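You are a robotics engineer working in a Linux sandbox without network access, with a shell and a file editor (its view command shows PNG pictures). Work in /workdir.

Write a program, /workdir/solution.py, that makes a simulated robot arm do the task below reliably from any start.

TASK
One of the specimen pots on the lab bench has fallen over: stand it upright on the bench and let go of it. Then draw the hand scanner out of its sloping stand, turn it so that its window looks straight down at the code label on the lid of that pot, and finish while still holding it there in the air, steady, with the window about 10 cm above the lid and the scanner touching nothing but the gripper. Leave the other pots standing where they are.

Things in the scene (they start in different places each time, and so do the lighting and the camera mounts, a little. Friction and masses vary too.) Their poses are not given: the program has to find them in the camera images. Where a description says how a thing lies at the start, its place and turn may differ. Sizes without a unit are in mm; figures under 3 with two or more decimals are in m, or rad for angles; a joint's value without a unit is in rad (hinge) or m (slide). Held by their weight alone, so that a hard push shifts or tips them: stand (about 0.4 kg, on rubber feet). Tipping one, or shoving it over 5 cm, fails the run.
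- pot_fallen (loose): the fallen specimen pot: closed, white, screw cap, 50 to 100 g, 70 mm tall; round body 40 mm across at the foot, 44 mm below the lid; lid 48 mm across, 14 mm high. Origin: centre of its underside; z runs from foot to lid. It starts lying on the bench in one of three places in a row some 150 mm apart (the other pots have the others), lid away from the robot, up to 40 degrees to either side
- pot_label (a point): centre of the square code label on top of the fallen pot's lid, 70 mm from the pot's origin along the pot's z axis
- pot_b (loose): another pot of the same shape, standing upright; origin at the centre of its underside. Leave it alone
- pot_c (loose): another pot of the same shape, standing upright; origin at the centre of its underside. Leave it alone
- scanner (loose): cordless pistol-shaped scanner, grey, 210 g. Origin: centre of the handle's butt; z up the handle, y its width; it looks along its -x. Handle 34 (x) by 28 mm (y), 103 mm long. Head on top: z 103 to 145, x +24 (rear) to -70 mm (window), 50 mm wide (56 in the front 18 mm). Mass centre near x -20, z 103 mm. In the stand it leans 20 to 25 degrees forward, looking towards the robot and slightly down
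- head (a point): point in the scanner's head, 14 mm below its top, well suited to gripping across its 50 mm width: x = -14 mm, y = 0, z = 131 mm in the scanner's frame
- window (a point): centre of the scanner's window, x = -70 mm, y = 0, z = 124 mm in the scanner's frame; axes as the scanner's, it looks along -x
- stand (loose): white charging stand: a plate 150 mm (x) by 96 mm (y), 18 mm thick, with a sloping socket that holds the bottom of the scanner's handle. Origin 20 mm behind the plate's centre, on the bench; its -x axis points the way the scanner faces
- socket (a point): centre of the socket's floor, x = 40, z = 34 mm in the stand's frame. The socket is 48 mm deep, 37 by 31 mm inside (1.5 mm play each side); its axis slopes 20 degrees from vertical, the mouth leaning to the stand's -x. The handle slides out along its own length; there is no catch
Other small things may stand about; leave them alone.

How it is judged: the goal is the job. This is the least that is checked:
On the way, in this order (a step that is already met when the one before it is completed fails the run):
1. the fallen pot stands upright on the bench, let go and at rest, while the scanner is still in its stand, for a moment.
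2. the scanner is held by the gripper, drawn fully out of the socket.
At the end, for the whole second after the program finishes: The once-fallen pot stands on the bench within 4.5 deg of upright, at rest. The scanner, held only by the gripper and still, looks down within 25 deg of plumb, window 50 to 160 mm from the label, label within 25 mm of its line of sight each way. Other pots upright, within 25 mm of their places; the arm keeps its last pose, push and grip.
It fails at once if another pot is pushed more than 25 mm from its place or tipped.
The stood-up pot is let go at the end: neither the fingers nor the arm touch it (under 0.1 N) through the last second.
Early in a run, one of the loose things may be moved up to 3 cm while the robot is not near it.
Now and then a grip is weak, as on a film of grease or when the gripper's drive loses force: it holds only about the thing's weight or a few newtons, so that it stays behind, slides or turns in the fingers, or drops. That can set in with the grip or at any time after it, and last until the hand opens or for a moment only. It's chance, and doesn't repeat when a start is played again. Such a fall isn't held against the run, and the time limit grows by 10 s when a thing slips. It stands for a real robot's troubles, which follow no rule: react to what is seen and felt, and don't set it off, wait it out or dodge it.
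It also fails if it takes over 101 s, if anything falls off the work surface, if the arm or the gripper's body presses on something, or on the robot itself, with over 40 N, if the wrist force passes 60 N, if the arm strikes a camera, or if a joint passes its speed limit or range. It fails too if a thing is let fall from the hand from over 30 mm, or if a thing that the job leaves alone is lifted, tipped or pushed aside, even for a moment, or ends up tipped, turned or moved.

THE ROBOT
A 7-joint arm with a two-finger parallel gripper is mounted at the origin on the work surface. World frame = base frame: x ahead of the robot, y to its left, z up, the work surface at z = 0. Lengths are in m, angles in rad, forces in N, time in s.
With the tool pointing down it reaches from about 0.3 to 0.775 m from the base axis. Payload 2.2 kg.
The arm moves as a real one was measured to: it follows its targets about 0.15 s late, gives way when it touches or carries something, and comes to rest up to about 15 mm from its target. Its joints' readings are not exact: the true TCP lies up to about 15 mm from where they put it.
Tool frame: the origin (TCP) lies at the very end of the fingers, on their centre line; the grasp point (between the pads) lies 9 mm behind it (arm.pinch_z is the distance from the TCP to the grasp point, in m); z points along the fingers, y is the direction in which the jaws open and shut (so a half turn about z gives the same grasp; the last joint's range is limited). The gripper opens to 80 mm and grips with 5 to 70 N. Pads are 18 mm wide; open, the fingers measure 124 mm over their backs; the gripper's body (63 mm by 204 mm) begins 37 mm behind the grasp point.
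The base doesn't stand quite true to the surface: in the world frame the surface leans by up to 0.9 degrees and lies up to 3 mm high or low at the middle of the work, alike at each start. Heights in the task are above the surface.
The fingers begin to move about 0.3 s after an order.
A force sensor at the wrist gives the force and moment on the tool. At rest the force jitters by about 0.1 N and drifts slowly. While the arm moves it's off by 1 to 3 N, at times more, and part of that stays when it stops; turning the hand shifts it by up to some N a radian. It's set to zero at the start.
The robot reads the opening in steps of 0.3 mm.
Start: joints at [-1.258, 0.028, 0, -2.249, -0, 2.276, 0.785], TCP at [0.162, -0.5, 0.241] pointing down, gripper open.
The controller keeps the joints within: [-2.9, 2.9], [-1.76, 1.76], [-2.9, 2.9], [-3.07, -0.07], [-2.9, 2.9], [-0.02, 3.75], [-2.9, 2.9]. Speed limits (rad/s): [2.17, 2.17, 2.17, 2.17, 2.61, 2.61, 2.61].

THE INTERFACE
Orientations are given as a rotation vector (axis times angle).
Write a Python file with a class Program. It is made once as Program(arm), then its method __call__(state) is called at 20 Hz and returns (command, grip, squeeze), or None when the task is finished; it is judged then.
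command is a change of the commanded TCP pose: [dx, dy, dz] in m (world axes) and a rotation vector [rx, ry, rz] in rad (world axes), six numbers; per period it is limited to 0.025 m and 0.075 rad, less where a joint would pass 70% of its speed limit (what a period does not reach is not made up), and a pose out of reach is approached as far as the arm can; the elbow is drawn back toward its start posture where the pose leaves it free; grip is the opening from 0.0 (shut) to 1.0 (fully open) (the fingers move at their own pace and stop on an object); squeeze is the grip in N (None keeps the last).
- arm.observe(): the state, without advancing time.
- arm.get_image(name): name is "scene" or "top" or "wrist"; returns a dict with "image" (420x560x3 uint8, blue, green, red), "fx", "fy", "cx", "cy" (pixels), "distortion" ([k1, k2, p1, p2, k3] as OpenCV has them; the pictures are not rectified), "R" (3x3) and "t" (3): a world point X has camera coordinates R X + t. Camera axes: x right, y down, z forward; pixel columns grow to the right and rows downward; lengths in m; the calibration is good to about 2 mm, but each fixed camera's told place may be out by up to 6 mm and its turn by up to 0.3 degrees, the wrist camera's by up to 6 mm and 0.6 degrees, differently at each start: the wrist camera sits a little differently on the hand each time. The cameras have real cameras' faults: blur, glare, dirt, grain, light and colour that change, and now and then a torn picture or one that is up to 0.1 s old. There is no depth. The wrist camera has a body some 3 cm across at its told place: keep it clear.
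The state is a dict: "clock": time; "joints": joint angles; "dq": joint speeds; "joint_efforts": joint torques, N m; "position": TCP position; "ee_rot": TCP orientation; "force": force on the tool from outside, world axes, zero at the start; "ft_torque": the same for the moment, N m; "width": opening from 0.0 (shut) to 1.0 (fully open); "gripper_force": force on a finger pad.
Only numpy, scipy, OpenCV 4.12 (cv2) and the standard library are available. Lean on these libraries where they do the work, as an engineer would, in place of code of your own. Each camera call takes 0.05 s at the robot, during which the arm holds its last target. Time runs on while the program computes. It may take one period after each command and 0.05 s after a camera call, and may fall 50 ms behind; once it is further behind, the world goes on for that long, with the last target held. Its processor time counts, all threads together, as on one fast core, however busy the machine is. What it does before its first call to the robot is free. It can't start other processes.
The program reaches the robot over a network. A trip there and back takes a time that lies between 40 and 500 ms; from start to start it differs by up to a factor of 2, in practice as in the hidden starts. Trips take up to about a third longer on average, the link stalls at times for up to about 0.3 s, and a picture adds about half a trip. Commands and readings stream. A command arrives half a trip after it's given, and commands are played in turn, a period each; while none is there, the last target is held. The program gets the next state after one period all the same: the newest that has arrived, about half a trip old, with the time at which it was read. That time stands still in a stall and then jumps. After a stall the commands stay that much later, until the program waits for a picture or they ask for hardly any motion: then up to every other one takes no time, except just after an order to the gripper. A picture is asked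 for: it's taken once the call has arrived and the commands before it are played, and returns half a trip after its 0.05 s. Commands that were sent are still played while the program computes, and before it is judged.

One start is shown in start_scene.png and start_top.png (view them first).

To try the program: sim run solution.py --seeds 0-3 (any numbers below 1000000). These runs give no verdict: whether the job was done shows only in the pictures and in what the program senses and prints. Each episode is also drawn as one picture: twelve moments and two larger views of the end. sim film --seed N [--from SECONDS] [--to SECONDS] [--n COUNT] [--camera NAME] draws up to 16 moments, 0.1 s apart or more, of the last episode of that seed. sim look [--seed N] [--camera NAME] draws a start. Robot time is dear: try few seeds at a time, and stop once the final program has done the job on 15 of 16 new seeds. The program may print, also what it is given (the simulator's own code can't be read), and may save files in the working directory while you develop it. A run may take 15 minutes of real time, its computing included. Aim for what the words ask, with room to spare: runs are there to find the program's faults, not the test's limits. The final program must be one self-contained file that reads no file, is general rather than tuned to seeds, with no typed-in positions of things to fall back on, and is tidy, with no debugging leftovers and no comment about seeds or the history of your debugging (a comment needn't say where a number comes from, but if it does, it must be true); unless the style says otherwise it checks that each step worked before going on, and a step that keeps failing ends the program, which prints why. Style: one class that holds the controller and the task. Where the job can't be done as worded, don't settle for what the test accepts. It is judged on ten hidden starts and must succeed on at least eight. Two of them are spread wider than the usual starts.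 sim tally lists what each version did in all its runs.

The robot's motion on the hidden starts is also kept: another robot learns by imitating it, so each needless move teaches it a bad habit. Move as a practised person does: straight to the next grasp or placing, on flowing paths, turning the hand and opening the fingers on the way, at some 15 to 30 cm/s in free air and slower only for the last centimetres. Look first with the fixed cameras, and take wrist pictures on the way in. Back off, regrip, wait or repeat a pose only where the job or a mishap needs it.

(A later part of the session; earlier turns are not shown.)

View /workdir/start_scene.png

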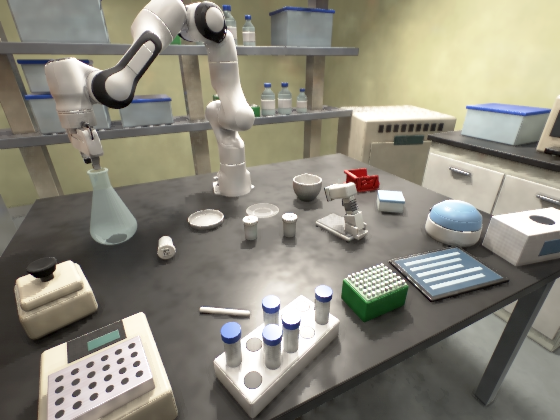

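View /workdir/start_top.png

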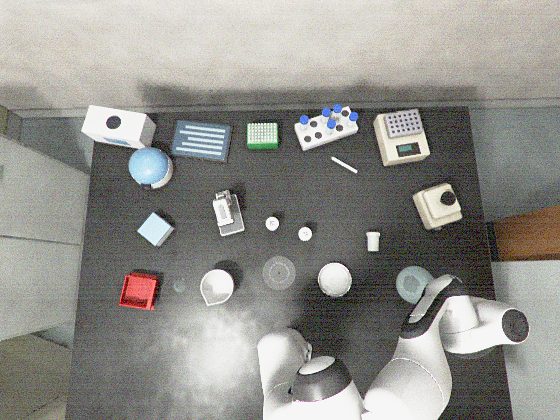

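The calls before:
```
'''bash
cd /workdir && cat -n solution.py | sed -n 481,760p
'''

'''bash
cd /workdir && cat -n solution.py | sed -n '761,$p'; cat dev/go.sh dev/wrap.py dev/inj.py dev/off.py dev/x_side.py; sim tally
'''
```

```text
   481	        self.state = arm.observe()
   482	        self.target = self.reading()        # the pose commanded so far
   483	        self.parking = shifted(self.target, 0.06 * EZ)
   484	        self.opening, self.squeeze = OPENING, 20.0
   485	        self.sag = np.zeros(3)              # the commanded place minus where the arm comes to rest
   486	        self.offset = np.zeros(3)           # the arm's reading of a place minus the fixed cameras'
   487	        self.trips = []                     # how long the camera calls took
   488	        self.told_mount = self.mount = self.camera = self.view_angles = None
   489	        self.pot = self.scanner = self.stand = self.others = None
   490	        self.pot_up, self.docked, self.drawn = False, True, False
   491	        self.scene = self.clutter = self.field = self.mapped = None
   492	        self.caution = 1
   493	        self.standing = []                  # the upright pots to keep clear of
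   494	        self.held = self.gripped = None     # the held thing's pose in the hand, and the width it was gripped at
   495	        self.grasped_at = None
   496	        self.mishaps = 0
   497	        self.steps = self.task()
   498	
   499	    def __call__(self, state):
   500	        self.state, before = state, self.target
   501	        try:
   502	            next(self.steps)
   503	        except StopIteration:
   504	            return None
   505	        change = np.r_[(self.target - before)[:3, 3], rotvec(self.target[:3, :3] @ before[:3, :3].T)]
   506	        return change, self.opening / OPENING, self.squeeze
   507	
   508	    # ------------------------------------------------------------ the task
   509	
   510	    def task(self):
   511	        start = self.begin
   512	        while self.mishaps <= self.MISHAPS:
   513	            try:
   514	                yield from start()
   515	                lead = []
   516	                while not self.pot_up:
   517	                    yield from self.pick_pot(lead)
   518	                    lead = yield from self.set_pot_down()
   519	                yield from self.pick_scanner(lead)
   520	                yield from self.aim_scanner()
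   521	                return
   522	            except RuntimeError as trouble:
   523	                print(f"{self.state['clock']:.1f} s: {trouble}")
   524	                self.mishaps += 1
   525	                start = self.recover if self.others else self.begin
   526	        print("Giving up: too many steps went wrong.")
   527	
   528	    def begin(self):
   529	        self.calibrate()
   530	        self.survey()
   531	        yield
   532	
   533	    def recover(self):
   534	        """A thing that stayed behind is simply gripped anew; after anything else the arm clears the view."""
   535	        grasped_at, self.grasped_at = self.grasped_at, None
   536	        close_by = grasped_at is not None and np.linalg.norm((self.actual() - grasped_at)[:3, 3]) < 0.08
   537	        if self.held is not None and close_by:
   538	            yield from self.move([grasped_at], [self.CREEP])
   539	        elif self.held is not None:
   540	            yield from self.put_aside()
   541	        if self.opening == 0:
   542	            yield from self.release()
   543	        if not close_by:
   544	            self.map_space(self.scanner_shape())
   545	            yield from self.travel([self.parking], [])
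   546	            self.survey()
   547	
   548	    def put_aside(self):
   549	        """Set what is still in the hand down on a free spot: the scanner on rim and butt if the grip allows,
   550	        anything else as it hangs."""
   551	        hull = SCANNER_HULL if self.pot_up else POT_HULL
   552	        rest = pose(rotation=(self.here() @ self.held)[:3, :3])
   553	        rest = shifted(rest, -EZ * apply(rest, hull)[:, 2].min())
   554	        if self.pot_up and abs(self.held[1, 1]) > 0.7:
   555	            rest = SCANNER_LYING[-1]
   556	        yield from self.move(self.choose_spot(hull, rest, 0.02))
   557	        yield from self.settle()
   558	        released = yield from self.lower(hull)
   559	        if self.pot_up:
   560	            self.scanner = released
   561	        yield from self.move(self.way_out())
   562	
   563	    def pick_pot(self, lead):
   564	        self.standing = list(self.others)
   565	        self.map_space(self.scanner_shape())
   566	        grasp = self.choose_grasp(self.pot, POT_GRASPS)
   567	        for lead in (lead, []):
   568	            yield from self.approach(self.pot, grasp, 0.10, lead)
   569	            self.sight_pot(*(yield from self.look()))
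   570	            grasp = self.choose_grasp(self.pot, POT_GRASPS, from_here=True)
   571	            if angle(self.here(), self.grasp_pose(self.pot, grasp)) < 0.7:
   572	                break
   573	        yield from self.grip(self.pot, grasp, 25.0)
   574	
   575	    def set_pot_down(self):
   576	        """Carry the pot to a free spot, turning it upright on the way, and let go once it touches the bench.
   577	        A pot that is held from end to end is laid down where it is easy to grasp. Returns the way out."""
   578	        upright = abs(self.held[1, 2]) < 0.7
   579	        rest = np.eye(4) if upright else POT_LYING
   580	        yield from self.move(self.choose_spot(POT_HULL, rest, 0.07, None if upright else POT_GRASPS[0]))
   581	        for corrections in range(4 * upright):
   582	            yield from self.sight_held(POT, (-100, 40))
   583	            if (self.actual() @ self.held)[2, 2] > np.cos(np.radians(9)):
   584	                break
   585	            if corrections == 3:
   586	                raise RuntimeError("the pot keeps turning in the fingers")
   587	            yield from self.move(self.choose_spot(POT_HULL, rest, 0.0))
   588	        released = yield from self.lower(POT_HULL)
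   589	        self.pot, self.pot_up = pose((*released[:2, 3], 0)) if upright else released, upright
   590	        self.scene = None
   591	        return self.way_out()[:1 + upright]
   592	
   593	    def way_out(self):
   594	        """Waypoints that take the open fingers up and back from a thing."""
   595	        hand = self.here()
   596	        return [shifted(hand, 0.04 * EZ - 0.03 * hand[:3, 2]), shifted(hand, 0.07 * EZ - 0.05 * hand[:3, 2])]
   597	
   598	    def pick_scanner(self, lead):
   599	        self.standing = [*self.others, self.pot]
   600	        if self.docked:
   601	            grasps = head_grasps((16, 24, 32, 40))
   602	        elif abs(self.scanner[2, 1]) > 0.7:
   603	            grasps = handle_grasps(np.sign(self.scanner[2, 1]))
   604	        else:
   605	            grasps = head_grasps((40, 50, 62, 75))
   606	        self.map_space([(STAND, self.stand)])
   607	        grasp = self.choose_grasp(self.scanner, grasps)
   608	        self.map_space(self.scanner_shape())
   609	        yield from self.approach(self.scanner, grasp, 0.11, lead)
   610	        scene, wrist = yield from self.look()
   611	        self.confirm_pot(scene, wrist)
   612	        self.sight_scanner(wrist)
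   613	        yield from self.grip(self.scanner, grasp, 60.0)
   614	
   615	    def aim_scanner(self):
   616	        """Draw the scanner along the socket, or lift it off the bench, and turn it to look down at the label."""
   617	        self.drawn = True
   618	        self.map_space([(STAND, self.stand)])
   619	        way = (self.stand @ SOCKET @ turn(EY, -2))[:3, 2] if self.docked else 1.5 * EZ
   620	        draw = [shifted(self.here(), way * distance) for distance in (0.05, 0.085)]
   621	        yield from self.move(draw + self.choose_aim(draw, peek=True), (0.09, 0.18))
   622	        sighted, slips = False, 0
   623	        for attempt in range(5):
   624	            before = self.held
   625	            wrist = yield from self.sight_held(RIBBED, (-75, 75))
   626	            slid = np.linalg.norm(apply(before, WINDOW) - apply(self.held, WINDOW)) > 0.009
   627	            slips += slid
   628	            if slips == 3:
   629	                break
   630	            sighted = sighted or self.sight_label(wrist)
   631	            scanner = self.actual() @ self.held
   632	            window = apply(scanner, WINDOW) - apply(self.pot, EZ * POT_HEIGHT)
   633	            astray = np.linalg.norm(np.cross(window, scanner[:3, 0]))
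   634	            if scanner[2, 0] > np.cos(np.radians(7)) and astray < 0.011 and abs(window[2] - self.SCAN_HEIGHT) < 0.015:
   635	                if not slid:
   636	                    return
   637	            else:
   638	                yield from self.move(self.choose_aim([self.here()], peek=not sighted and attempt == 0))
   639	        raise RuntimeError("the scanner keeps moving in the fingers")
   640	
   641	    # ------------------------------------------------------------ seeing
   642	
   643	    def picture(self, name):
   644	        asked = self.arm.observe()["clock"]
   645	        picture = self.arm.get_image(name)
   646	        self.state = self.arm.observe()
   647	        self.trips.append(self.state["clock"] - asked)
   648	        return make_view(picture, name)
   649	
   650	    def trip(self):
   651	        return np.median(self.trips)
   652	
   653	    def calibrate(self):
   654	        """Find where the wrist camera really sits on the hand, from where it sees the finger tips."""
   655	        view = self.picture("wrist")
   656	        self.told_mount = view["T"] = view["T"] @ self.reading()
   657	        tips, tries = finger_tips(self.width()), span(0.009, 0.0015)
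   658	        rough = slide(tips, [np.eye(4)], view, lattice(tries, tries, tries))
   659	        error, match = best_fit(tips, rough, view, [0.003] * 3 + [1e-4] * 3, (5, 3, 3), 160)
   660	        if match < 0.4:
   661	            raise RuntimeError("the wrist camera does not see the finger tips")
   662	        self.mount = self.told_mount @ error
   663	        self.camera = np.linalg.inv(self.mount)[:3, 3]
   664	        self.view_angles = 0.95 * view["K"][:2, 2] / view["K"].diagonal()[:2]
   665	
   666	    def wrist_view(self):
   667	        """A wrist picture, placed in the fixed cameras' frame. The arm is at rest, so its sag is noted too."""
   668	        view = self.picture("wrist")
   669	        tool = np.linalg.inv(view["T"]) @ self.told_mount
   670	        self.sag = (self.target - tool)[:3, 3]
   671	        view["T"] = self.mount @ np.linalg.inv(shifted(tool, -self.offset))
   672	        return view
   673	
   674	    def look(self):
   675	        """A scene picture while the arm comes to rest, then a wrist picture."""
   676	        yield from self.pause(max(0, 0.4 - self.trip()))
   677	        return self.picture("scene"), self.wrist_view()
   678	
   679	    def survey(self):
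   680	        """Find the stand, the scanner and the pots with the fixed cameras, and map what else stands about."""
   681	        views = [self.picture("top"), self.picture("scene")]
   682	        first, taken = self.others is None, []
   683	
   684	        def best(parts, rests, number, least):
   685	            """The best match that is not at a place already accounted for."""
   686	            fits = [fit_on_bench(parts, T, views) for T in search(parts, rests, views, number)]
   687	            middle = parts[0]["vertices"].mean(0)
   688	            fits = [(T, match) for T, match in fits if match > least and
   689	                    all(np.linalg.norm(apply(T, middle)[:2] - place[:2]) > 0.04 for place in taken)]
   690	            return sorted(fits, key=lambda f: -f[1])
   691	
   692	        def turned(rests, reach, step):
   693	            return [turn(EZ, yaw) @ rest for rest in rests for yaw in span(reach, step)]
   694	
   695	        docks = best(DOCKED, turned([np.eye(4)], 64, 8), 2, 0.42)
   696	        if first and not docks:
   697	            raise RuntimeError("the scanner's stand is not to be seen")
   698	        loose = best(SCANNER, turned(SCANNER_LYING, 180, 12), 5, 0.5) if self.drawn else []
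   699	        seated = docks and (first or fit_on_bench(SCANNER, docks[0][0] @ SEAT, views)[1])
   700	        self.docked = not loose or seated > loose[0][1]
   701	        if self.docked and not docks:
   702	            raise RuntimeError("the scanner is not to be seen")
   703	        if self.docked:
   704	            self.stand, self.scanner = docks[0][0], docks[0][0] @ SEAT
   705	        else:
   706	            self.stand, self.scanner = fit_on_bench(STAND, self.stand, views)[0], loose[0][0]
   707	        taken += [self.stand[:3, 3], apply(self.scanner, (-0.02, 0, 0.125))]
   708	
   709	        pots = best(POT, turned([POT_LYING], 60 if first else 180, 15), 4, 0.5)
   710	        if not first:
   711	            pots += [fit_on_bench(POT, T @ END_FOR_END, views) for T, _ in pots]
   712	        pots += best(POT, [np.eye(4)], 5, 0.5)
   713	        self.found = docks, sorted(pots, key=lambda f: -f[1]), loose
   714	        upright, lying = [], []
   715	        for T, _ in sorted(pots, key=lambda f: -f[1]):
   716	            middle, kind = apply(T, EZ * 0.035), upright if T[2, 2] > 0.7 else lying
   717	            room_for_it = len(kind) < (1 if kind is lying else 2 if first else 3) and len(upright + lying) < 3
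   718	            if room_for_it and all(np.linalg.norm((middle - place)[:2]) > 0.04 for place in taken):
   719	                kind.append(T)
   720	                taken.append(middle)
   721	        if len(upright + lying) < 3:
   722	            raise RuntimeError("the three pots are not all to be seen")
   723	        if not lying:
   724	            upright.sort(key=lambda T: min(np.linalg.norm((T - old)[:2, 3]) for old in self.others))
   725	        *others, self.pot = upright + lying
   726	        self.pot_up, self.others, self.scene = not lying, others, views[1]
   727	        known = self.scanner_shape() + [(POT, T) for T in (self.pot, *others)]
   728	        self.clutter = clutter_heights(views[0], known, self.parking[:3, 3])
   729	
   730	    def scanner_shape(self):
   731	        return [(STAND, self.stand), (SCANNER, self.scanner)]
   732	
   733	    def follow_up(self, scene):
   734	        """Note which things have been moved since the last scene picture. Returns whether the pot was in view."""
   735	        def shift(T, point, size):
   736	            return self.scene and displacement(self.scene, scene, apply(T, point), size)
   737	
   738	        moves = [shift(T, EZ * 0.035, 0.036) for T in (*self.others, self.pot)] + [shift(self.stand, (0.02, 0, 0.05), 0.07)]
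   739	        seen = moves[2] is not None
   740	        *others, pot, stand = (m if m is not None and np.linalg.norm(m) > 0.005 else np.zeros(3) for m in moves)
   741	        self.others = self.standing = [shifted(T, m) for T, m in zip(self.others, others)]
   742	        self.pot, self.scene = shifted(self.pot, pot), scene
   743	        if stand.any():
   744	            self.stand, self.scanner = shifted(self.stand, stand), shifted(self.scanner, stand * self.docked)
   745	            self.map_space(self.scanner_shape())
   746	        self.note = moves
   747	        return seen
   748	
   749	    def sight_pot(self, scene, wrist):
   750	        """Fix the lying pot's pose for the grasp, and by it the offset between the arm and the fixed cameras."""
   751	        expected, middle, across = self.pot, EZ * 0.035, span(0.051, 0.003)
   752	        followed = self.follow_up(scene)
   753	        turns = [pose(apply(expected, middle)) @ turn(EZ, yaw) @ shifted(expected, -apply(expected, middle))
   754	                 for yaw in (-20, 0, 20)]
   755	        shifts = lattice(across, across, span(0.015, 0.005))
   756	        rough = slide(POT, turns, wrist, shifts, number=5)
   757	        if self.mishaps:                                                    # it may have tumbled
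   758	            rough += slide(POT, [T @ END_FOR_END for T in turns], wrist, shifts, number=5)
   759	        seen, match = best_fit(POT, rough, wrist, (0.01, 0.01, 0.01, 0.01, 0.01, 0.2), (10, 7, 4, 3, 2))
   760	        if match < 0.58:
```

```text
   761	            raise RuntimeError("the wrist camera does not see the pot")
   762	        error = apply(seen, middle) - apply(self.pot, middle)
   763	        if np.linalg.norm(error[:2]) > (0.03 if followed else 0.018):      # more than the arm can be out
   764	            error *= EZ
   765	        self.offset = self.offset + error
   766	        self.pot = shifted(seen, -error)
   767	
   768	    def confirm_pot(self, scene, wrist):
   769	        """Check that the pot stands where it was let go."""
   770	        def stands(view):
   771	            across = span(0.024, 0.003)
   772	            return fit_on_bench(POT, slide(POT, [self.pot], view, lattice(across, across, [0]))[0], [view])[1] > 0.62
   773	
   774	        if not (stands(scene) or stands(wrist) or stands(self.picture("top"))):
   775	            raise RuntimeError("the pot is not seen standing")
   776	
   777	    def sight_scanner(self, wrist):
   778	        across = span(0.054, 0.003)
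   779	        shifts = lattice(across, across, span(0.012, 0.006))
   780	        if self.docked:
   781	            rough = slide(DOCKED_CLOSE, [self.stand], wrist, shifts, 160)[0]
   782	            rough = slide(DOCKED_CLOSE, [rough @ turn(EZ, yaw) for yaw in span(6, 2)], wrist,
   783	                          lattice(*[span(0.012, 0.003)] * 3), 200, number=2)
   784	            stand, _ = best_fit(DOCKED_CLOSE, rough, wrist, (0.01, 0.01, 0.01, 0.01, 0.01, 0.1), (8, 5, 3), 220)
   785	            seen, match = best_fit(SEATED, [stand @ SEAT], wrist, [0.003] * 3 + [0.02] * 3, (5, 3, 2), 220)
   786	        else:
   787	            stand, rough = self.stand, slide(SCANNER, [self.scanner], wrist, shifts, number=4)
   788	            seen, match = best_fit(SCANNER, rough, wrist, (0.01, 0.01, 0.01, 0.05, 0.05, 0.1), (10, 7, 4, 3, 2), 200)
   789	        if match < 0.5:
   790	            raise RuntimeError("the wrist camera does not see the scanner")
   791	        self.stand, self.scanner = stand, seen
   792	
   793	    def sight_held(self, parts, turns):
   794	        """Measure the pose of the thing in the hand: it may have turned about the pads, or slid."""
   795	        yield from self.pause(0.35)
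   796	        wrist = self.wrist_view()
   797	        view = dict(wrist, T=self.mount)
   798	        self.check_grip()
   799	        pinch = pose(-EZ * self.arm.pinch_z)
   800	
   801	        def attempt(angles, reach):
   802	            poses = [pinch @ turn(EY, a) @ np.linalg.inv(pinch) @ self.held for a in angles]
   803	            rough = slide(parts, poses, view, lattice(span(reach, 0.002), [0], span(reach, 0.002)), 200, number=2)
   804	            return best_fit(parts, rough, view, (0.003, 0.001, 0.003, 0.01, 0.03, 0.01), (6, 4, 3), 240)
   805	
   806	        seen, match = attempt(span(6, 3) if parts is RIBBED else [0], 0.012 if parts is RIBBED else 0.006)
   807	        if match < 0.7:
   808	            far, far_match = attempt(np.arange(*turns, 5), 0.016)
   809	            if far_match > match + 0.06:
   810	                seen, match = far, far_match
   811	        if match > 0.45:
   812	            self.held = seen
   813	        return wrist
   814	
   815	    def sight_label(self, wrist):
   816	        """Fix the standing pot's place as the arm reads it in its aiming posture. Returns whether it was seen."""
   817	        if not self.in_sight(apply(np.linalg.inv(self.actual()) @ self.pot, LID_TOP * [0.4, 0.4, 1])).all():
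   818	            return False
   819	        across = span(0.033, 0.003)
   820	        rough = slide(POT, [self.pot], wrist, lattice(across, across, span(0.008, 0.008)), number=3)
   821	        seen, match = best_fit(POT, rough, wrist, (0.01, 0.01, 0.003, 0.001, 0.001, 0.001), (5, 3, 2))
   822	        if match > 0.55:
   823	            self.pot = seen
   824	        return match > 0.55
   825	
   826	    def in_sight(self, points):
   827	        """Which points, given in the tool frame, the wrist camera sees past the fingers and the held scanner."""
   828	        inverse, rays = np.linalg.inv(self.held), self.camera - points
   829	        fingers = [part(box((-11, 11), side * (500 * self.gripped + np.array([0, 24])), (-50, 1))) for side in (-1, 1)]
   830	        hidden = blocked(fingers, points, rays) | blocked(SCANNER, apply(inverse, points), rays @ inverse[:3, :3].T)
   831	        slope = project(dict(K=np.eye(3), T=self.mount), points)
   832	        return ~hidden & (np.abs(slope) < self.view_angles).all(1)
   833	
   834	    # ------------------------------------------------------------ planning
   835	
   836	    def map_space(self, things):
   837	        self.field, self.mapped = distance_field(self.caution * self.clutter, things), things
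   838	
   839	    def room(self, tools, opening, load=None, angles=None):
   840	        """Least distance of the hand, what it carries and the arm to the things and the bench, for each pose."""
   841	        fingers = np.array([(x, side * (opening / 2 + y), z) for x in (-0.009, 0.009) for side in (-1, 1)
   842	                            for y, z in ((0, 0), (0.015, 0), (0.022, -0.03))])
   843	        low = fingers if load is None else np.vstack([fingers, load])        # these may come down to the bench
   844	        points = apply(tools, np.vstack([low, HAND_BODY, self.camera]))
   845	        radii = np.r_[np.zeros(len(low) + len(HAND_BODY)), 0.022]
   846	        if angles is not None:
   847	            frames = link_frames(angles.reshape(-1, 7)).reshape(*angles.shape, 4, 4)
   848	            balls = [apply(frames[..., link, :, :], np.array([centre])) for link, centre, _ in ARM_BALLS]
   849	            points = np.concatenate([points, *balls], -2)
   850	            radii = np.r_[radii, [radius for *_, radius in ARM_BALLS]]
   851	        x, y, z = np.moveaxis(points.astype(np.float32), -1, 0)
   852	        cells = (z / LAYER, (x - MAP_CORNER[0]) / CELL, (y - MAP_CORNER[1]) / CELL)
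   853	        gap = self.field.ravel()[np.ravel_multi_index([np.rint(c).astype(int) for c in cells], self.field.shape, "clip")]
   854	        for pot in np.float32(self.standing):
   855	            beside = (np.sqrt((x - pot[0, 3]) ** 2 + (y - pot[1, 3]) ** 2) - POT_RADIUS).clip(0)
   856	            gap = np.minimum(gap, np.sqrt(beside ** 2 + (z - POT_HEIGHT).clip(0) ** 2))
   857	        gap[..., len(low):] = np.minimum(gap, z + 0.012)[..., len(low):]
   858	        return (gap - radii).min(-1)
   859	
   860	    def judge(self, routes, opening, wanted, load=None, lead=(), steps=5):
   861	        """Cost and least room of each route of waypoints. The arm gets to their starts by way of lead."""
   862	        routes = np.array(routes)
   863	        joints = track(self.state["joints"], subdivide(np.array([[self.here(), *lead, r[0]] for r in routes]), 4))[0]
   864	        paths = subdivide(routes, steps)
   865	        paths = np.concatenate([paths] + [paths[:, -1:]] * 3, 1)       # the elbow drifts on at the end
   866	        angles, miss = track(joints[:, -1], paths)
   867	        room = self.room(paths, opening, load, angles)
   868	        margin = np.minimum(angles - JOINT_LOW, JOINT_HIGH - angles).min((1, 2))
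   869	        crowding = shortfall(room, wanted)
   870	        cost = (leg_times(paths, angles, self.SPEED).sum(1) + 10 * crowding.max(1) + 5 * crowding.mean(1)
   871	                + 6 * shortfall(margin, 0.35) + 3 * angles[:, -1, 2] ** 2 + 2000 * (miss - 0.003).clip(0))
   872	        return cost, room.min(1)
   873	
   874	    def grasp_pose(self, thing, grasp, back=0.0):
   875	        return thing @ shifted(grasp["pinch"], back * grasp["way"]) @ pose(EZ * self.arm.pinch_z)
   876	
   877	    def choose_grasp(self, thing, grasps, from_here=False):
   878	        rated = []
   879	        for opening in {grasp["opening"] for grasp in grasps}:
   880	            group = [grasp for grasp in grasps if grasp["opening"] == opening]
   881	            routes = [[self.here()] * from_here + [self.grasp_pose(thing, grasp, back) for back in (0.06, 0)]
   882	                      for grasp in group]
   883	            cost, room = self.judge(routes, opening, 0.022, steps=6)
   884	            rated += zip(cost + 10 * shortfall(room, 0.011) + [grasp["dislike"] for grasp in group], room, group)
   885	        cost, room, grasp = min(rated, key=lambda r: r[0])
   886	        self.note = cost, room
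   887	        if room < 0.003 and self.caution == 1:                              # the clutter's heights are upper guesses
   888	            self.caution = 0.6
   889	            self.map_space(self.mapped)
   890	            return self.choose_grasp(thing, grasps, from_here)
   891	        if room < 0.003 or cost > 40:
   892	            raise RuntimeError("no grasp is within reach and clear of the other things")
   893	        return grasp
   894	
   895	    def choose_spot(self, hull, rest, rise, next_grasp=None):
   896	        """A route that ends with the held thing just above a free spot, posed as rest at any yaw."""
   897	        here, load = self.here(), apply(self.held, hull)
   898	        radius, bearing = lattice(np.arange(0.45, 0.70, 0.03), span(0.9, 0.05)).T
   899	        places = np.c_[radius * np.cos(bearing), radius * np.sin(bearing), 0 * radius]
   900	        places = np.vstack([places, (here @ self.held)[:3, 3] * [1, 1, 0]])
   901	        distance = np.linalg.norm(places - places[-1], axis=1)
   902	        places, distance = places[distance < 0.3], distance[distance < 0.3]
   903	        ends, extra = [], []
   904	        for yaw in range(0, 360, 15):
   905	            if angle(turn(EZ, yaw) @ rest @ np.linalg.inv(self.held), here) > np.radians(140):
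   906	                continue
   907	            things = np.tile(turn(EZ, yaw) @ rest, (len(places), 1, 1))
   908	            things[:, :3, 3] += places
   909	            tools, later = things @ np.linalg.inv(self.held), np.zeros(len(places))
   910	            if next_grasp:
   911	                facing = (things[:, :3, 2] * places).sum(1) / np.linalg.norm(places, axis=1)
   912	                later += 10 * (1 - facing) + 10 * shortfall(self.room(self.grasp_pose(things, next_grasp), OPENING), 0.04)
   913	            cost = 10 * shortfall(self.room(tools, OPENING, load), 0.05) + 3 * distance + later
   914	            for _ in range(3):
   915	                best = cost.argmin()
   916	                ends.append(tools[best])
   917	                extra.append(later[best])
   918	                cost[np.linalg.norm(places - places[best], axis=1) < 0.08] = np.inf
   919	        lifted = shifted(here, EZ * rise)
   920	        routes = [[lifted, shifted(between(lifted, shifted(end, EZ * 0.07), 0.5), EZ * 0.4 * rise),
   921	                   shifted(end, EZ * 0.07), end] for end in ends]
   922	        cost, room = self.judge(routes, 0.07, 0.045, load, steps=4)
   923	        best = np.argmin(cost + extra)
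   924	        self.note = cost[best], room[best]
   925	        return routes[best][:-1] + [shifted(ends[best], EZ * 0.021)]
   926	
   927	    def choose_aim(self, lead, peek):
   928	        """A route from the end of lead to where the held scanner looks straight down at the label. There the
   929	        scanner hides the label from the wrist camera, so with peek the route ends a little to one side."""
   930	        aimed = pose(EZ * (POT_HEIGHT + self.SCAN_HEIGHT)) @ turn(EY, -90) @ pose(-WINDOW) @ np.linalg.inv(self.held)
   931	        asides = []
   932	        if peek:
   933	            shifts = lattice(span(0.2, 0.02), span(0.2, 0.02), [0])
   934	            lids = apply(np.linalg.inv(aimed), (LID_TOP * [1.3, 1.3, 1] - shifts[:, None]).reshape(-1, 3))
   935	            shifts = shifts[self.in_sight(lids).reshape(len(shifts), -1).all(1)]
   936	            asides = [min(half, key=np.linalg.norm) for half in (shifts[shifts[:, 1] >= 0], shifts[shifts[:, 1] < 0]) if len(half)]
   937	        routes = []
   938	        for yaw, aside, rise in itertools.product(range(0, 360, 10), asides or [np.zeros(3)], (0, 0.04)):
   939	            frame = pose(self.pot[:3, 3]) @ turn(EZ, yaw)
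   940	            stop = frame @ shifted(aimed, aside)
   941	            routes.append([lead[-1], shifted(between(lead[-1], stop, 0.4), EZ * rise), stop, frame @ aimed])
   942	        cost, room = self.judge(routes, 0.05, 0.04, apply(self.held, SCANNER_HULL), lead[:-1], 5)
   943	        start, _, stop, end = np.swapaxes(routes, 0, 1)
   944	        first, last, direct = (np.linalg.norm((B - A)[:, :3, 3], axis=1) for A, B in ((start, stop), (stop, end), (start, end)))
   945	        cost += 15 * (first + last - direct) + (0 if peek else 3 * angle(start, end))
   946	        self.note = cost.min(), room[cost.argmin()]
   947	        if cost.min() > 40:
   948	            raise RuntimeError("held like this, the scanner cannot be aimed at the label")
   949	        return routes[cost.argmin()][1:3]
   950	
   951	    # ------------------------------------------------------------ moving
   952	
   953	    def reading(self):
   954	        return pose(self.state["position"], rot(self.state["ee_rot"]))
   955	
   956	    def width(self):
   957	        return self.state["width"] * OPENING
   958	
   959	    def actual(self):
   960	        """Where the hand is, by the latest reading."""
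   961	        return shifted(self.reading(), -self.offset)
   962	
   963	    def here(self):
   964	        """Where the hand will come to rest."""
   965	        return shifted(self.target, -self.sag - self.offset)
   966	
   967	    def approach(self, thing, grasp, back, lead):
   968	        """Go to a pose short of the grasp, from which the wrist camera sees the thing."""
   969	        look = self.grasp_pose(thing, grasp, back)
   970	        yield from self.travel([shifted(look, side * look[:3, 1]) for side in (0, -0.035, 0.035)], lead, grasp["opening"])
   971	
   972	    def travel(self, goals, lead, opening=OPENING):
   973	        """Go by way of lead, or after rising a little, to one of the goals, on an arc as low as is safe."""
   974	        lead = lead or [shifted(self.here(), EZ * 0.05)]
   975	        routes = [[shifted(between(lead[-1], goal, share), EZ * rise * arch)
   976	                   for share, arch in ((0, 0), (0.2, 0.7), (0.5, 1), (0.8, 0.7), (1, 0))]
   977	                  for goal in goals for rise in (0, 0.04, 0.08, 0.13)]
   978	        cost, room = self.judge(routes, OPENING, 0.05, lead=lead[:-1], steps=3)
   979	        self.note = cost.min(), room[cost.argmin()]
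   980	        yield from self.move(lead + routes[cost.argmin()][1:], [0.2], opening=opening)
   981	
   982	    def grip(self, thing, grasp, squeeze):
   983	        """Slide the open fingers around the thing, trim off what the arm falls short, and close them."""
   984	        route = [self.grasp_pose(thing, grasp, back) for back in (0.06, 0.018, 0)]
   985	        self.opening, free = grasp["opening"], self.state["force"]
< truncated 58 characters >f.CREEP), limit=10.0)
   987	        for trims in itertools.count():
   988	            yield from self.settle()
   989	            short = (route[-1] - self.actual())[:3, 3]
   990	            gap, touching = np.linalg.norm(short), np.linalg.norm(self.state["force"] - free) > 5
   991	            if trims == 3 or touching and gap > 0.007:
   992	                raise RuntimeError("the hand does not get to the grasp")
   993	            if gap > 0.002 and not touching:
   994	                self.sag = self.sag + 0.9 * short
   995	                yield from self.move(route[-1:], [self.CREEP], limit=10.0, ease=0.03)
   996	            if gap < 0.011:
   997	                break
   998	        self.squeeze, self.gripped, self.grasped_at = squeeze, grasp["width"], route[-1]
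   999	        for _ in range(3):
  1000	            self.opening = 0.0
  1001	            yield from self.until(lambda: self.width() < self.gripped + 0.005, 3.0, "the fingers stop short of the thing")
  1002	            firm = yield from self.until(lambda: self.state["gripper_force"] > squeeze / 2, 0.5)
  1003	            if self.width() < self.gripped - 0.007:
  1004	                raise RuntimeError("the grip missed")
  1005	            if firm:
  1006	                held = np.linalg.inv(self.actual()) @ thing
  1007	                self.held = shifted(held, -EY * (held @ grasp["pinch"])[1, 3])      # the fingers centre it
  1008	                return
  1009	            yield from self.release()
  1010	        raise RuntimeError("the grip stays weak")
  1011	
  1012	    def release(self):
  1013	        self.held, self.opening = None, min(OPENING, self.gripped + 0.03)
  1014	        yield from self.until(lambda: self.width() > self.gripped + 0.007, 3.0, "the hand does not open")
  1015	
  1016	    def check_grip(self):
  1017	        if self.held is not None and self.width() < self.gripped - 0.009:
  1018	            self.held = None
  1019	            raise RuntimeError("the thing slipped out of the fingers")
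  1020	
  1021	    def lower(self, hull):
  1022	        """Go down until the bench takes the load, ease off and let go. Returns the thing's pose."""
  1023	        start, forces = self.target, []
  1024	        depth = apply(self.actual() @ self.held, hull)[:, 2].min() + 0.035
  1025	        for down in np.arange(0, depth, 0.025 * PERIOD):
  1026	            self.target = shifted(start, -EZ * down)
  1027	            yield
  1028	            self.check_grip()
  1029	            forces.append(self.state["force"][2])
  1030	            if len(forces) > 5 and forces[-1] - np.median(forces[:-3]) > 2.0:
  1031	                break
  1032	        thing, self.grasped_at = self.actual() @ self.held, None
  1033	        pressed = (self.actual() - self.here())[2, 3]
  1034	        self.target = shifted(self.target, EZ * np.clip(pressed - 0.004, 0, 0.02))
  1035	        yield from self.release()
  1036	        return thing
  1037	
  1038	    def move(self, waypoints, speeds=(), limit=25.0, ease=0.11, opening=None):
  1039	        """Flow through the waypoints with rounded corners, watching the force and the grip.
  1040	        The first legs go at the given speeds, the rest at full speed; the fingers take the opening half way."""
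  1041	        steps = 6
  1042	        path = subdivide(np.array([[self.target] + [shifted(T, self.offset + self.sag) for T in waypoints]]), steps)
  1043	        speed = np.repeat([*speeds, *[self.SPEED] * (len(waypoints) - len(speeds))], steps)
  1044	        times = np.r_[0, np.cumsum(leg_times(path, track(self.state["joints"], path)[0], speed)[0] + 1e-4)]
  1045	        ticks = np.arange(-2 * ease, times[-1] + 2 * ease + PERIOD, PERIOD).clip(0, times[-1])
  1046	        quats = Slerp(times, Rotation.from_matrix(path[0, :, :3, :3]))(ticks).as_quat()
  1047	        quats[1:] *= np.cumprod(np.sign((quats[1:] * quats[:-1]).sum(1)))[:, None]
  1048	        places = np.stack([np.interp(ticks, times, path[0, :, axis, 3]) for axis in range(3)], 1)
  1049	        smooth = gaussian_filter1d(np.c_[places, quats], ease / PERIOD, axis=0, mode="nearest", truncate=2.0)
  1050	        force = self.state["force"]
  1051	        for tick, row in zip(ticks, smooth):
  1052	            self.target = pose(row[:3], Rotation.from_quat(row[3:]).as_matrix())
  1053	            if opening and tick > times[-1] / 2:
  1054	                self.opening = opening
  1055	            yield
  1056	            self.check_grip()
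  1057	            if np.linalg.norm(self.state["force"] - force) > limit:
  1058	                raise RuntimeError("the hand ran into something")
  1059	
  1060	    def pause(self, seconds):
  1061	        for _ in range(round(seconds / PERIOD)):
  1062	            yield
  1063	
  1064	    def until(self, condition, seconds, complaint=None):
  1065	        """Wait for a condition. If the time runs out, raise the complaint or, without one, return False."""
  1066	        deadline = self.state["clock"] + seconds
  1067	        while not condition():
  1068	            if self.state["clock"] > deadline:
  1069	                if complaint:
  1070	                    raise RuntimeError(complaint)
  1071	                return False
  1072	            yield
  1073	        return True
  1074	
  1075	    def settle(self):
  1076	        """Wait until the readings show the arm at rest after the last command."""
  1077	        played = self.state["clock"] + self.trip() + 0.05
  1078	        yield from self.until(lambda: self.state["clock"] >= played and np.abs(self.state["dq"][1::2]).max() < 0.04,
  1079	                              3.0, "the arm does not come to rest")
#!/bin/bash
# usage: go.sh seed [extra.py]
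cd /workdir; cat solution.py dev/wrap.py $2 > dev/w.py
sim run dev/w.py --seeds $1; f=$(ls -t data/run_* 2>/dev/null| head -1); [ -n "$f" ] && mv $f data/r$1.pkl

# ================= development logging
import pickle,time,traceback
np.set_printoptions(precision=1,suppress=True,linewidth=170)
_P=Program
_bf=best_fit
FITS=[]
def best_fit(parts,g,view,*a):
    r=_bf(parts,g,view,*a); FITS.append((parts,g[0],r[0],[r[1]],{k:view[k] for k in('K','T','image')})); return r
def _s(T): return f"{T[:3,3]*1e3} {np.degrees(rotvec(T[:3,:3]))}"
class Program(_P):
    def __init__(s,arm):
        s.log=[];s.pics=[];s.ev=[];s.nf=0; _P.__init__(s,arm)
    def say(s,*a):
        s.ev.append((len(s.log),a)); print(f"{s.state['clock']:.2f}",*a)
    def __call__(s,st):
        try: r=_P.__call__(s,st)
        except Exception: traceback.print_exc(); print(traceback.format_exc()); r=None
        if s.held is not None and (st['gripper_force']<.5*s.squeeze)!=getattr(s,'wk',False): s.wk=not getattr(s,'wk',False); s.say('WEAK' if s.wk else 'firm','%.1f'%st['gripper_force'])
        s.log.append((st,s.target,s.opening))
        if r is None:
            s.say('end'); 
            fin=[s.arm.get_image(n) for n in('top','scene','wrist')]
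            pickle.dump(dict(log=s.log,pics=s.pics,ev=s.ev,fits=FITS,fin=fin,pot=s.pot,offset=s.offset,held=getattr(s,'lastheld',None),here=s.actual(),standing=s.standing),open(f'/workdir/data/run_{time.time():.2f}.pkl','wb'))
        return r
    def dump(s):
        pickle.dump(dict(log=s.log,ev=s.ev,fits=FITS,pics=s.pics),open('/workdir/data/part.pkl','wb'))
    def picture(s,n):
        if s.mishaps: s.dump()
        v=_P.picture(s,n); s.pics.append((n,s.state['clock'],{k:v[k] for k in('K','T','image')})); return v
    def survey(s,*a):
        _P.survey(s,*a); s.say('survey pot',s.pot[:2,3]*1e3,'up',s.pot_up,'docked',s.docked,'stand',s.stand[:2,3]*1e3,'trip %.2f'%s.trip(),[[round(float(m),2) for _,m in f] for f in s.found])
    def sight_pot(s,*a):
        r=_P.sight_pot(s,*a); s.say('pot offset',s.offset*1e3,'m %.2f'%FITS[-1][3][0],'moves',[None if m is None else (m[:2]*1e3).round().tolist() for m in s.note]); return r
    def sight_scanner(s,*a):
        o=s.scanner
        try: _P.sight_scanner(s,*a)
        finally: s.say('scanner d',(s.scanner-o)[:3,3]*1e3,'seat',_s(np.linalg.inv(s.stand@SEAT)@s.scanner),'m %.2f'%FITS[-1][3][0])
    def sight_held(s,parts,*a):
        h=s.held; n=len(FITS); r=yield from _P.sight_held(s,parts,*a); s.lastheld=s.held
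        s.say('held pinch',apply(np.linalg.inv(h),[0,0,-.009])*1e3,'->',apply(np.linalg.inv(s.held),[0,0,-.009])*1e3,np.degrees(rotvec(s.held[:3,:3]@h[:3,:3].T)),[round(float(f[3][0]),2) for f in FITS[n:]],'sag',s.sag*1e3); return r
    def sight_label(s,w):
        p=s.pot; r=_P.sight_label(s,w); s.say('label',r,(s.pot-p)[:3,3]*1e3,'m %.2f'%FITS[-1][3][0]); return r
    def choose_grasp(s,*a,**k):
        r=_P.choose_grasp(s,*a,**k); s.say('grasp w%.0f o%.0f dis %.1f'%(r['width']*1e3,r['opening']*1e3,r['dislike']),'cost %.1f room %.0f'%(s.note[0],s.note[1]*1e3)); return r
    def choose_spot(s,*a,**k):
        r=_P.choose_spot(s,*a,**k); s.say('spot',r[-1][:2,3]*1e3,'cost %.1f room %.0f'%(s.note[0],s.note[1]*1e3)); return r
    def choose_aim(s,*a,**k):
        r=_P.choose_aim(s,*a,**k); s.say('aim cost %.1f room %.0f'%(s.note[0],s.note[1]*1e3)); return r
    def grip(s,*a):
        yield from _P.grip(s,*a); s.say('closed w %.1f'%(s.width()*1e3),'g %.0f'%s.state['gripper_force'],'err',(s.actual()-s.grasped_at)[:3,3]*1e3,'F',s.state['force'])
    def lower(s,h):
        r=yield from _P.lower(s,h); s.say('lowered; touch z %.1f'%(apply(r,h)[:,2].min()*1e3),'tilt %.1f'%np.degrees(np.arccos(r[2,2]))); return r
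_Q=Program
class Program(_Q):
    """FAULTS: {grip number: (kind, start s after the grip, duration)}"""
    ng=0; tg=0
    def grip(s,*a):
        yield from _Q.grip(s,*a); s.ng+=1; s.tg=len(s.log); s.live=True
    def __call__(s,st):
        r=_Q.__call__(s,st)
        if r is None or s.ng not in FAULTS: return r
        kind,t0,dur=FAULTS[s.ng]; t=(len(s.log)-s.tg)*.05
        if s.opening>0: s.live=False
        if s.live and t0<=t<t0+dur: return (r[0],r[1],5.) if kind=='weak' else (r[0],(s.gripped+.006)/.08,r[2])
        return r
"""offline planning check on captured starts"""
import sys,pickle,time; sys.path.insert(0,'.')
from solution import *
np.set_printoptions(precision=2,suppress=True,linewidth=170)
w0=pickle.load(open('data/s0.pkl','rb'))['wrist'][0]
class Arm:
    pinch_z=.0088
    def __init__(s,k): s.d=pickle.load(open(f'data/s{k}.pkl','rb')); s.d['wrist']=[w0]
    def observe(s): return s.d['st']
    def get_image(s,n): return s.d[n][0]
def jump(p,wps):
    path=subdivide(np.array([[p.target,*wps]]),8); a,m=track(p.state['joints'],path)
    p.state=dict(p.state,joints=a[0,-1]); p.target=wps[-1]; p.T+=leg_times(path,a,.27).sum()
    return a[0,-1],m
def fake(p):
    def move(wps,*a,**k):
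        jump(p,wps); yield
    p.move=move; p.T=0
if __name__=='__main__':
  for s in (map(int,sys.argv[1:]) if sys.argv[1:] else range(24)):
    p=Program(Arm(s)); fake(p); t0=time.process_time(); p.calibrate(); p.survey(); t1=time.process_time()
    print(s,f'{t1-t0:.2f}s',*[np.array([m for _,m in f]) for f in p.found], p.pot[:2,3])
    lead=[]
    for _ in range(2):
        t1=time.process_time(); p.standing=list(p.others); p.map_space(p.scanner_shape())
        g=p.choose_grasp(p.pot,POT_GRASPS); n0=p.note
        list(p.approach(p.pot,g,.1,lead)); t2=time.process_time(); n=p.note
        g2=p.choose_grasp(p.pot,POT_GRASPS,True); t3=time.process_time()
        q,m=jump(p,[p.grasp_pose(p.pot,g2)]); print(f'   grasp w{g["width"]} o{g["opening"]} d{g["dislike"]:.1f} same {g is g2} cost {n0[0]:.1f} room {n0[1]*1e3:.0f} appr {n[0]:.1f} {n[1]*1e3:.0f} {t2-t1:.2f}s {t3-t2:.2f}s',q)
        p.held=np.linalg.inv(p.target)@p.pot; up=abs(p.held[1,2])<.7
        r=p.choose_spot(POT_HULL,np.eye(4) if up else POT_LYING,.07,None if up else POT_GRASPS[0]); t4=time.process_time(); q,m=jump(p,r+[shifted(r[-1],-.022*EZ)]); p.pot=p.target@p.held
        print(f'   spot {p.note[0]:.1f} room {p.note[1]*1e3:.0f} {t4-t3:.2f}s',p.pot[:2,3],q)
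        hand=p.target; lead=[shifted(hand, 0.04 * EZ - 0.03 * hand[:3, 2]), shifted(hand, 0.07 * EZ - 0.05 * hand[:3, 2])][:1 + up]
        if up: break
    p.held=None; p.standing=[*p.others,p.pot]; p.map_space([(STAND,p.stand)]); g=p.choose_grasp(p.scanner,head_grasps((16,24,32,40))); n0=p.note
    p.map_space(p.scanner_shape()); list(p.approach(p.scanner,g,.11,lead)); n=p.note; q,m=jump(p,[p.grasp_pose(p.scanner,g)]); p.held=np.linalg.inv(p.target)@p.scanner
    p.map_space([(STAND,p.stand)]); draw=[shifted(p.here(),(p.stand@SOCKET)[:3,2]*d) for d in (.05,.085)]; p.gripped=.05; t5=time.process_time(); r=p.choose_aim(draw,True); t5=time.process_time()-t5; n5=p.note; T0=p.T; q2,m=jump(p,draw+r); r2=p.choose_aim([p.here()],False); q2,m=jump(p,r2); print('   peek %.2fs'%t5,np.array(n5),'aside',(r[-1]-r2[-1])[:3,3],'turn %.0f'%np.degrees(angle(r[-1],r2[-1])),'heading %.0f'%np.degrees(np.arctan2(r[-1][1,2],r[-1][0,2])),'T %.1f'%(p.T-T0),p.pot[:2,3],q2)
    print(f'   scan d{g["dislike"]:.1f} cost {n0[0]:.1f} room {n0[1]*1e3:.0f} appr {n[0]:.1f} {n[1]*1e3:.0f} q4 {q[3]:.2f} aim {p.note[0]:.1f} {p.note[1]*1e3:.0f}',q2,f'T {p.T:.1f}')
_Q=Program
class Program(_Q):
    def aim_scanner(s):
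        yield from _Q.aim_scanner(s)
        S=s.actual()@s.held; h=s.here(); y=h[:3,1]*np.sign(h[:3,1]@h[:3,3])*-1
        if abs(y[2])>.5: return
        yield from s.move([shifted(h,.13*y-.04*h[:3,2]*[1,1,0])]); yield from s.pause(.4)
        v=s.wrist_view(); g=span(.03,.003)
        P,m=fit(POT,slide(POT,[s.pot],v,lattice(g,g,[0])),[v],(.01,.01,.002,.001,.001,.001),(5,3,2))
        s.say('CHECK label in window frame',(apply(np.linalg.inv(S),apply(P,EZ*.07))-WINDOW)*1e3,'pot d',(P-s.pot)[:3,3]*1e3,m*100)
version 1, dev/cap.py: 2 runs, on seeds 0-1; peak wrist force 0 N, highest fall 0 mm, largest shift of a thing to be left alone 0 mm
version 2, dev/cap.py: 22 runs, on seeds 2-23; peak wrist force 0 N, highest fall 0 mm, largest shift of a thing to be left alone 0 mm
version 3, dev/ex1.py: 1 runs, on seeds 7; peak wrist force 2 N, highest fall 0 mm, largest shift of a thing to be left alone 0 mm
version 4, dev/w.py: 1 runs, on seeds 13; peak wrist force 13 N, highest fall 0 mm, largest shift of a thing to be left alone 0 mm
version 5, dev/w.py: 4 runs, on seeds 4,8-9,16; peak wrist force 12 N, highest fall 0 mm, largest shift of a thing to be left alone 0 mm
version 6, dev/w.py: 4 runs, on seeds 1,3,6,19; peak wrist force 12 N, highest fall 0 mm, largest shift of a thing to be left alone 0 mm
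version 7, dev/w.py: 1 runs, on seeds 19; peak wrist force 10 N, highest fall 0 mm, largest shift of a thing to be left alone 0 mm
version 8, dev/w.py: 5 runs, on seeds 30-34; peak wrist force 12 N, highest fall 0 mm, largest shift of a thing to be left alone 0 mm
version 9, dev/w.py: 1 runs, on seeds 30; peak wrist force 10 N, highest fall 0 mm, largest shift of a thing to be left alone 0 mm
version 10, dev/w.py: 1 runs, on seeds 31; peak wrist force 41 N, highest fall 168 mm, largest shift of a thing to be left alone 0 mm
The program as it stands hasn't run.
```

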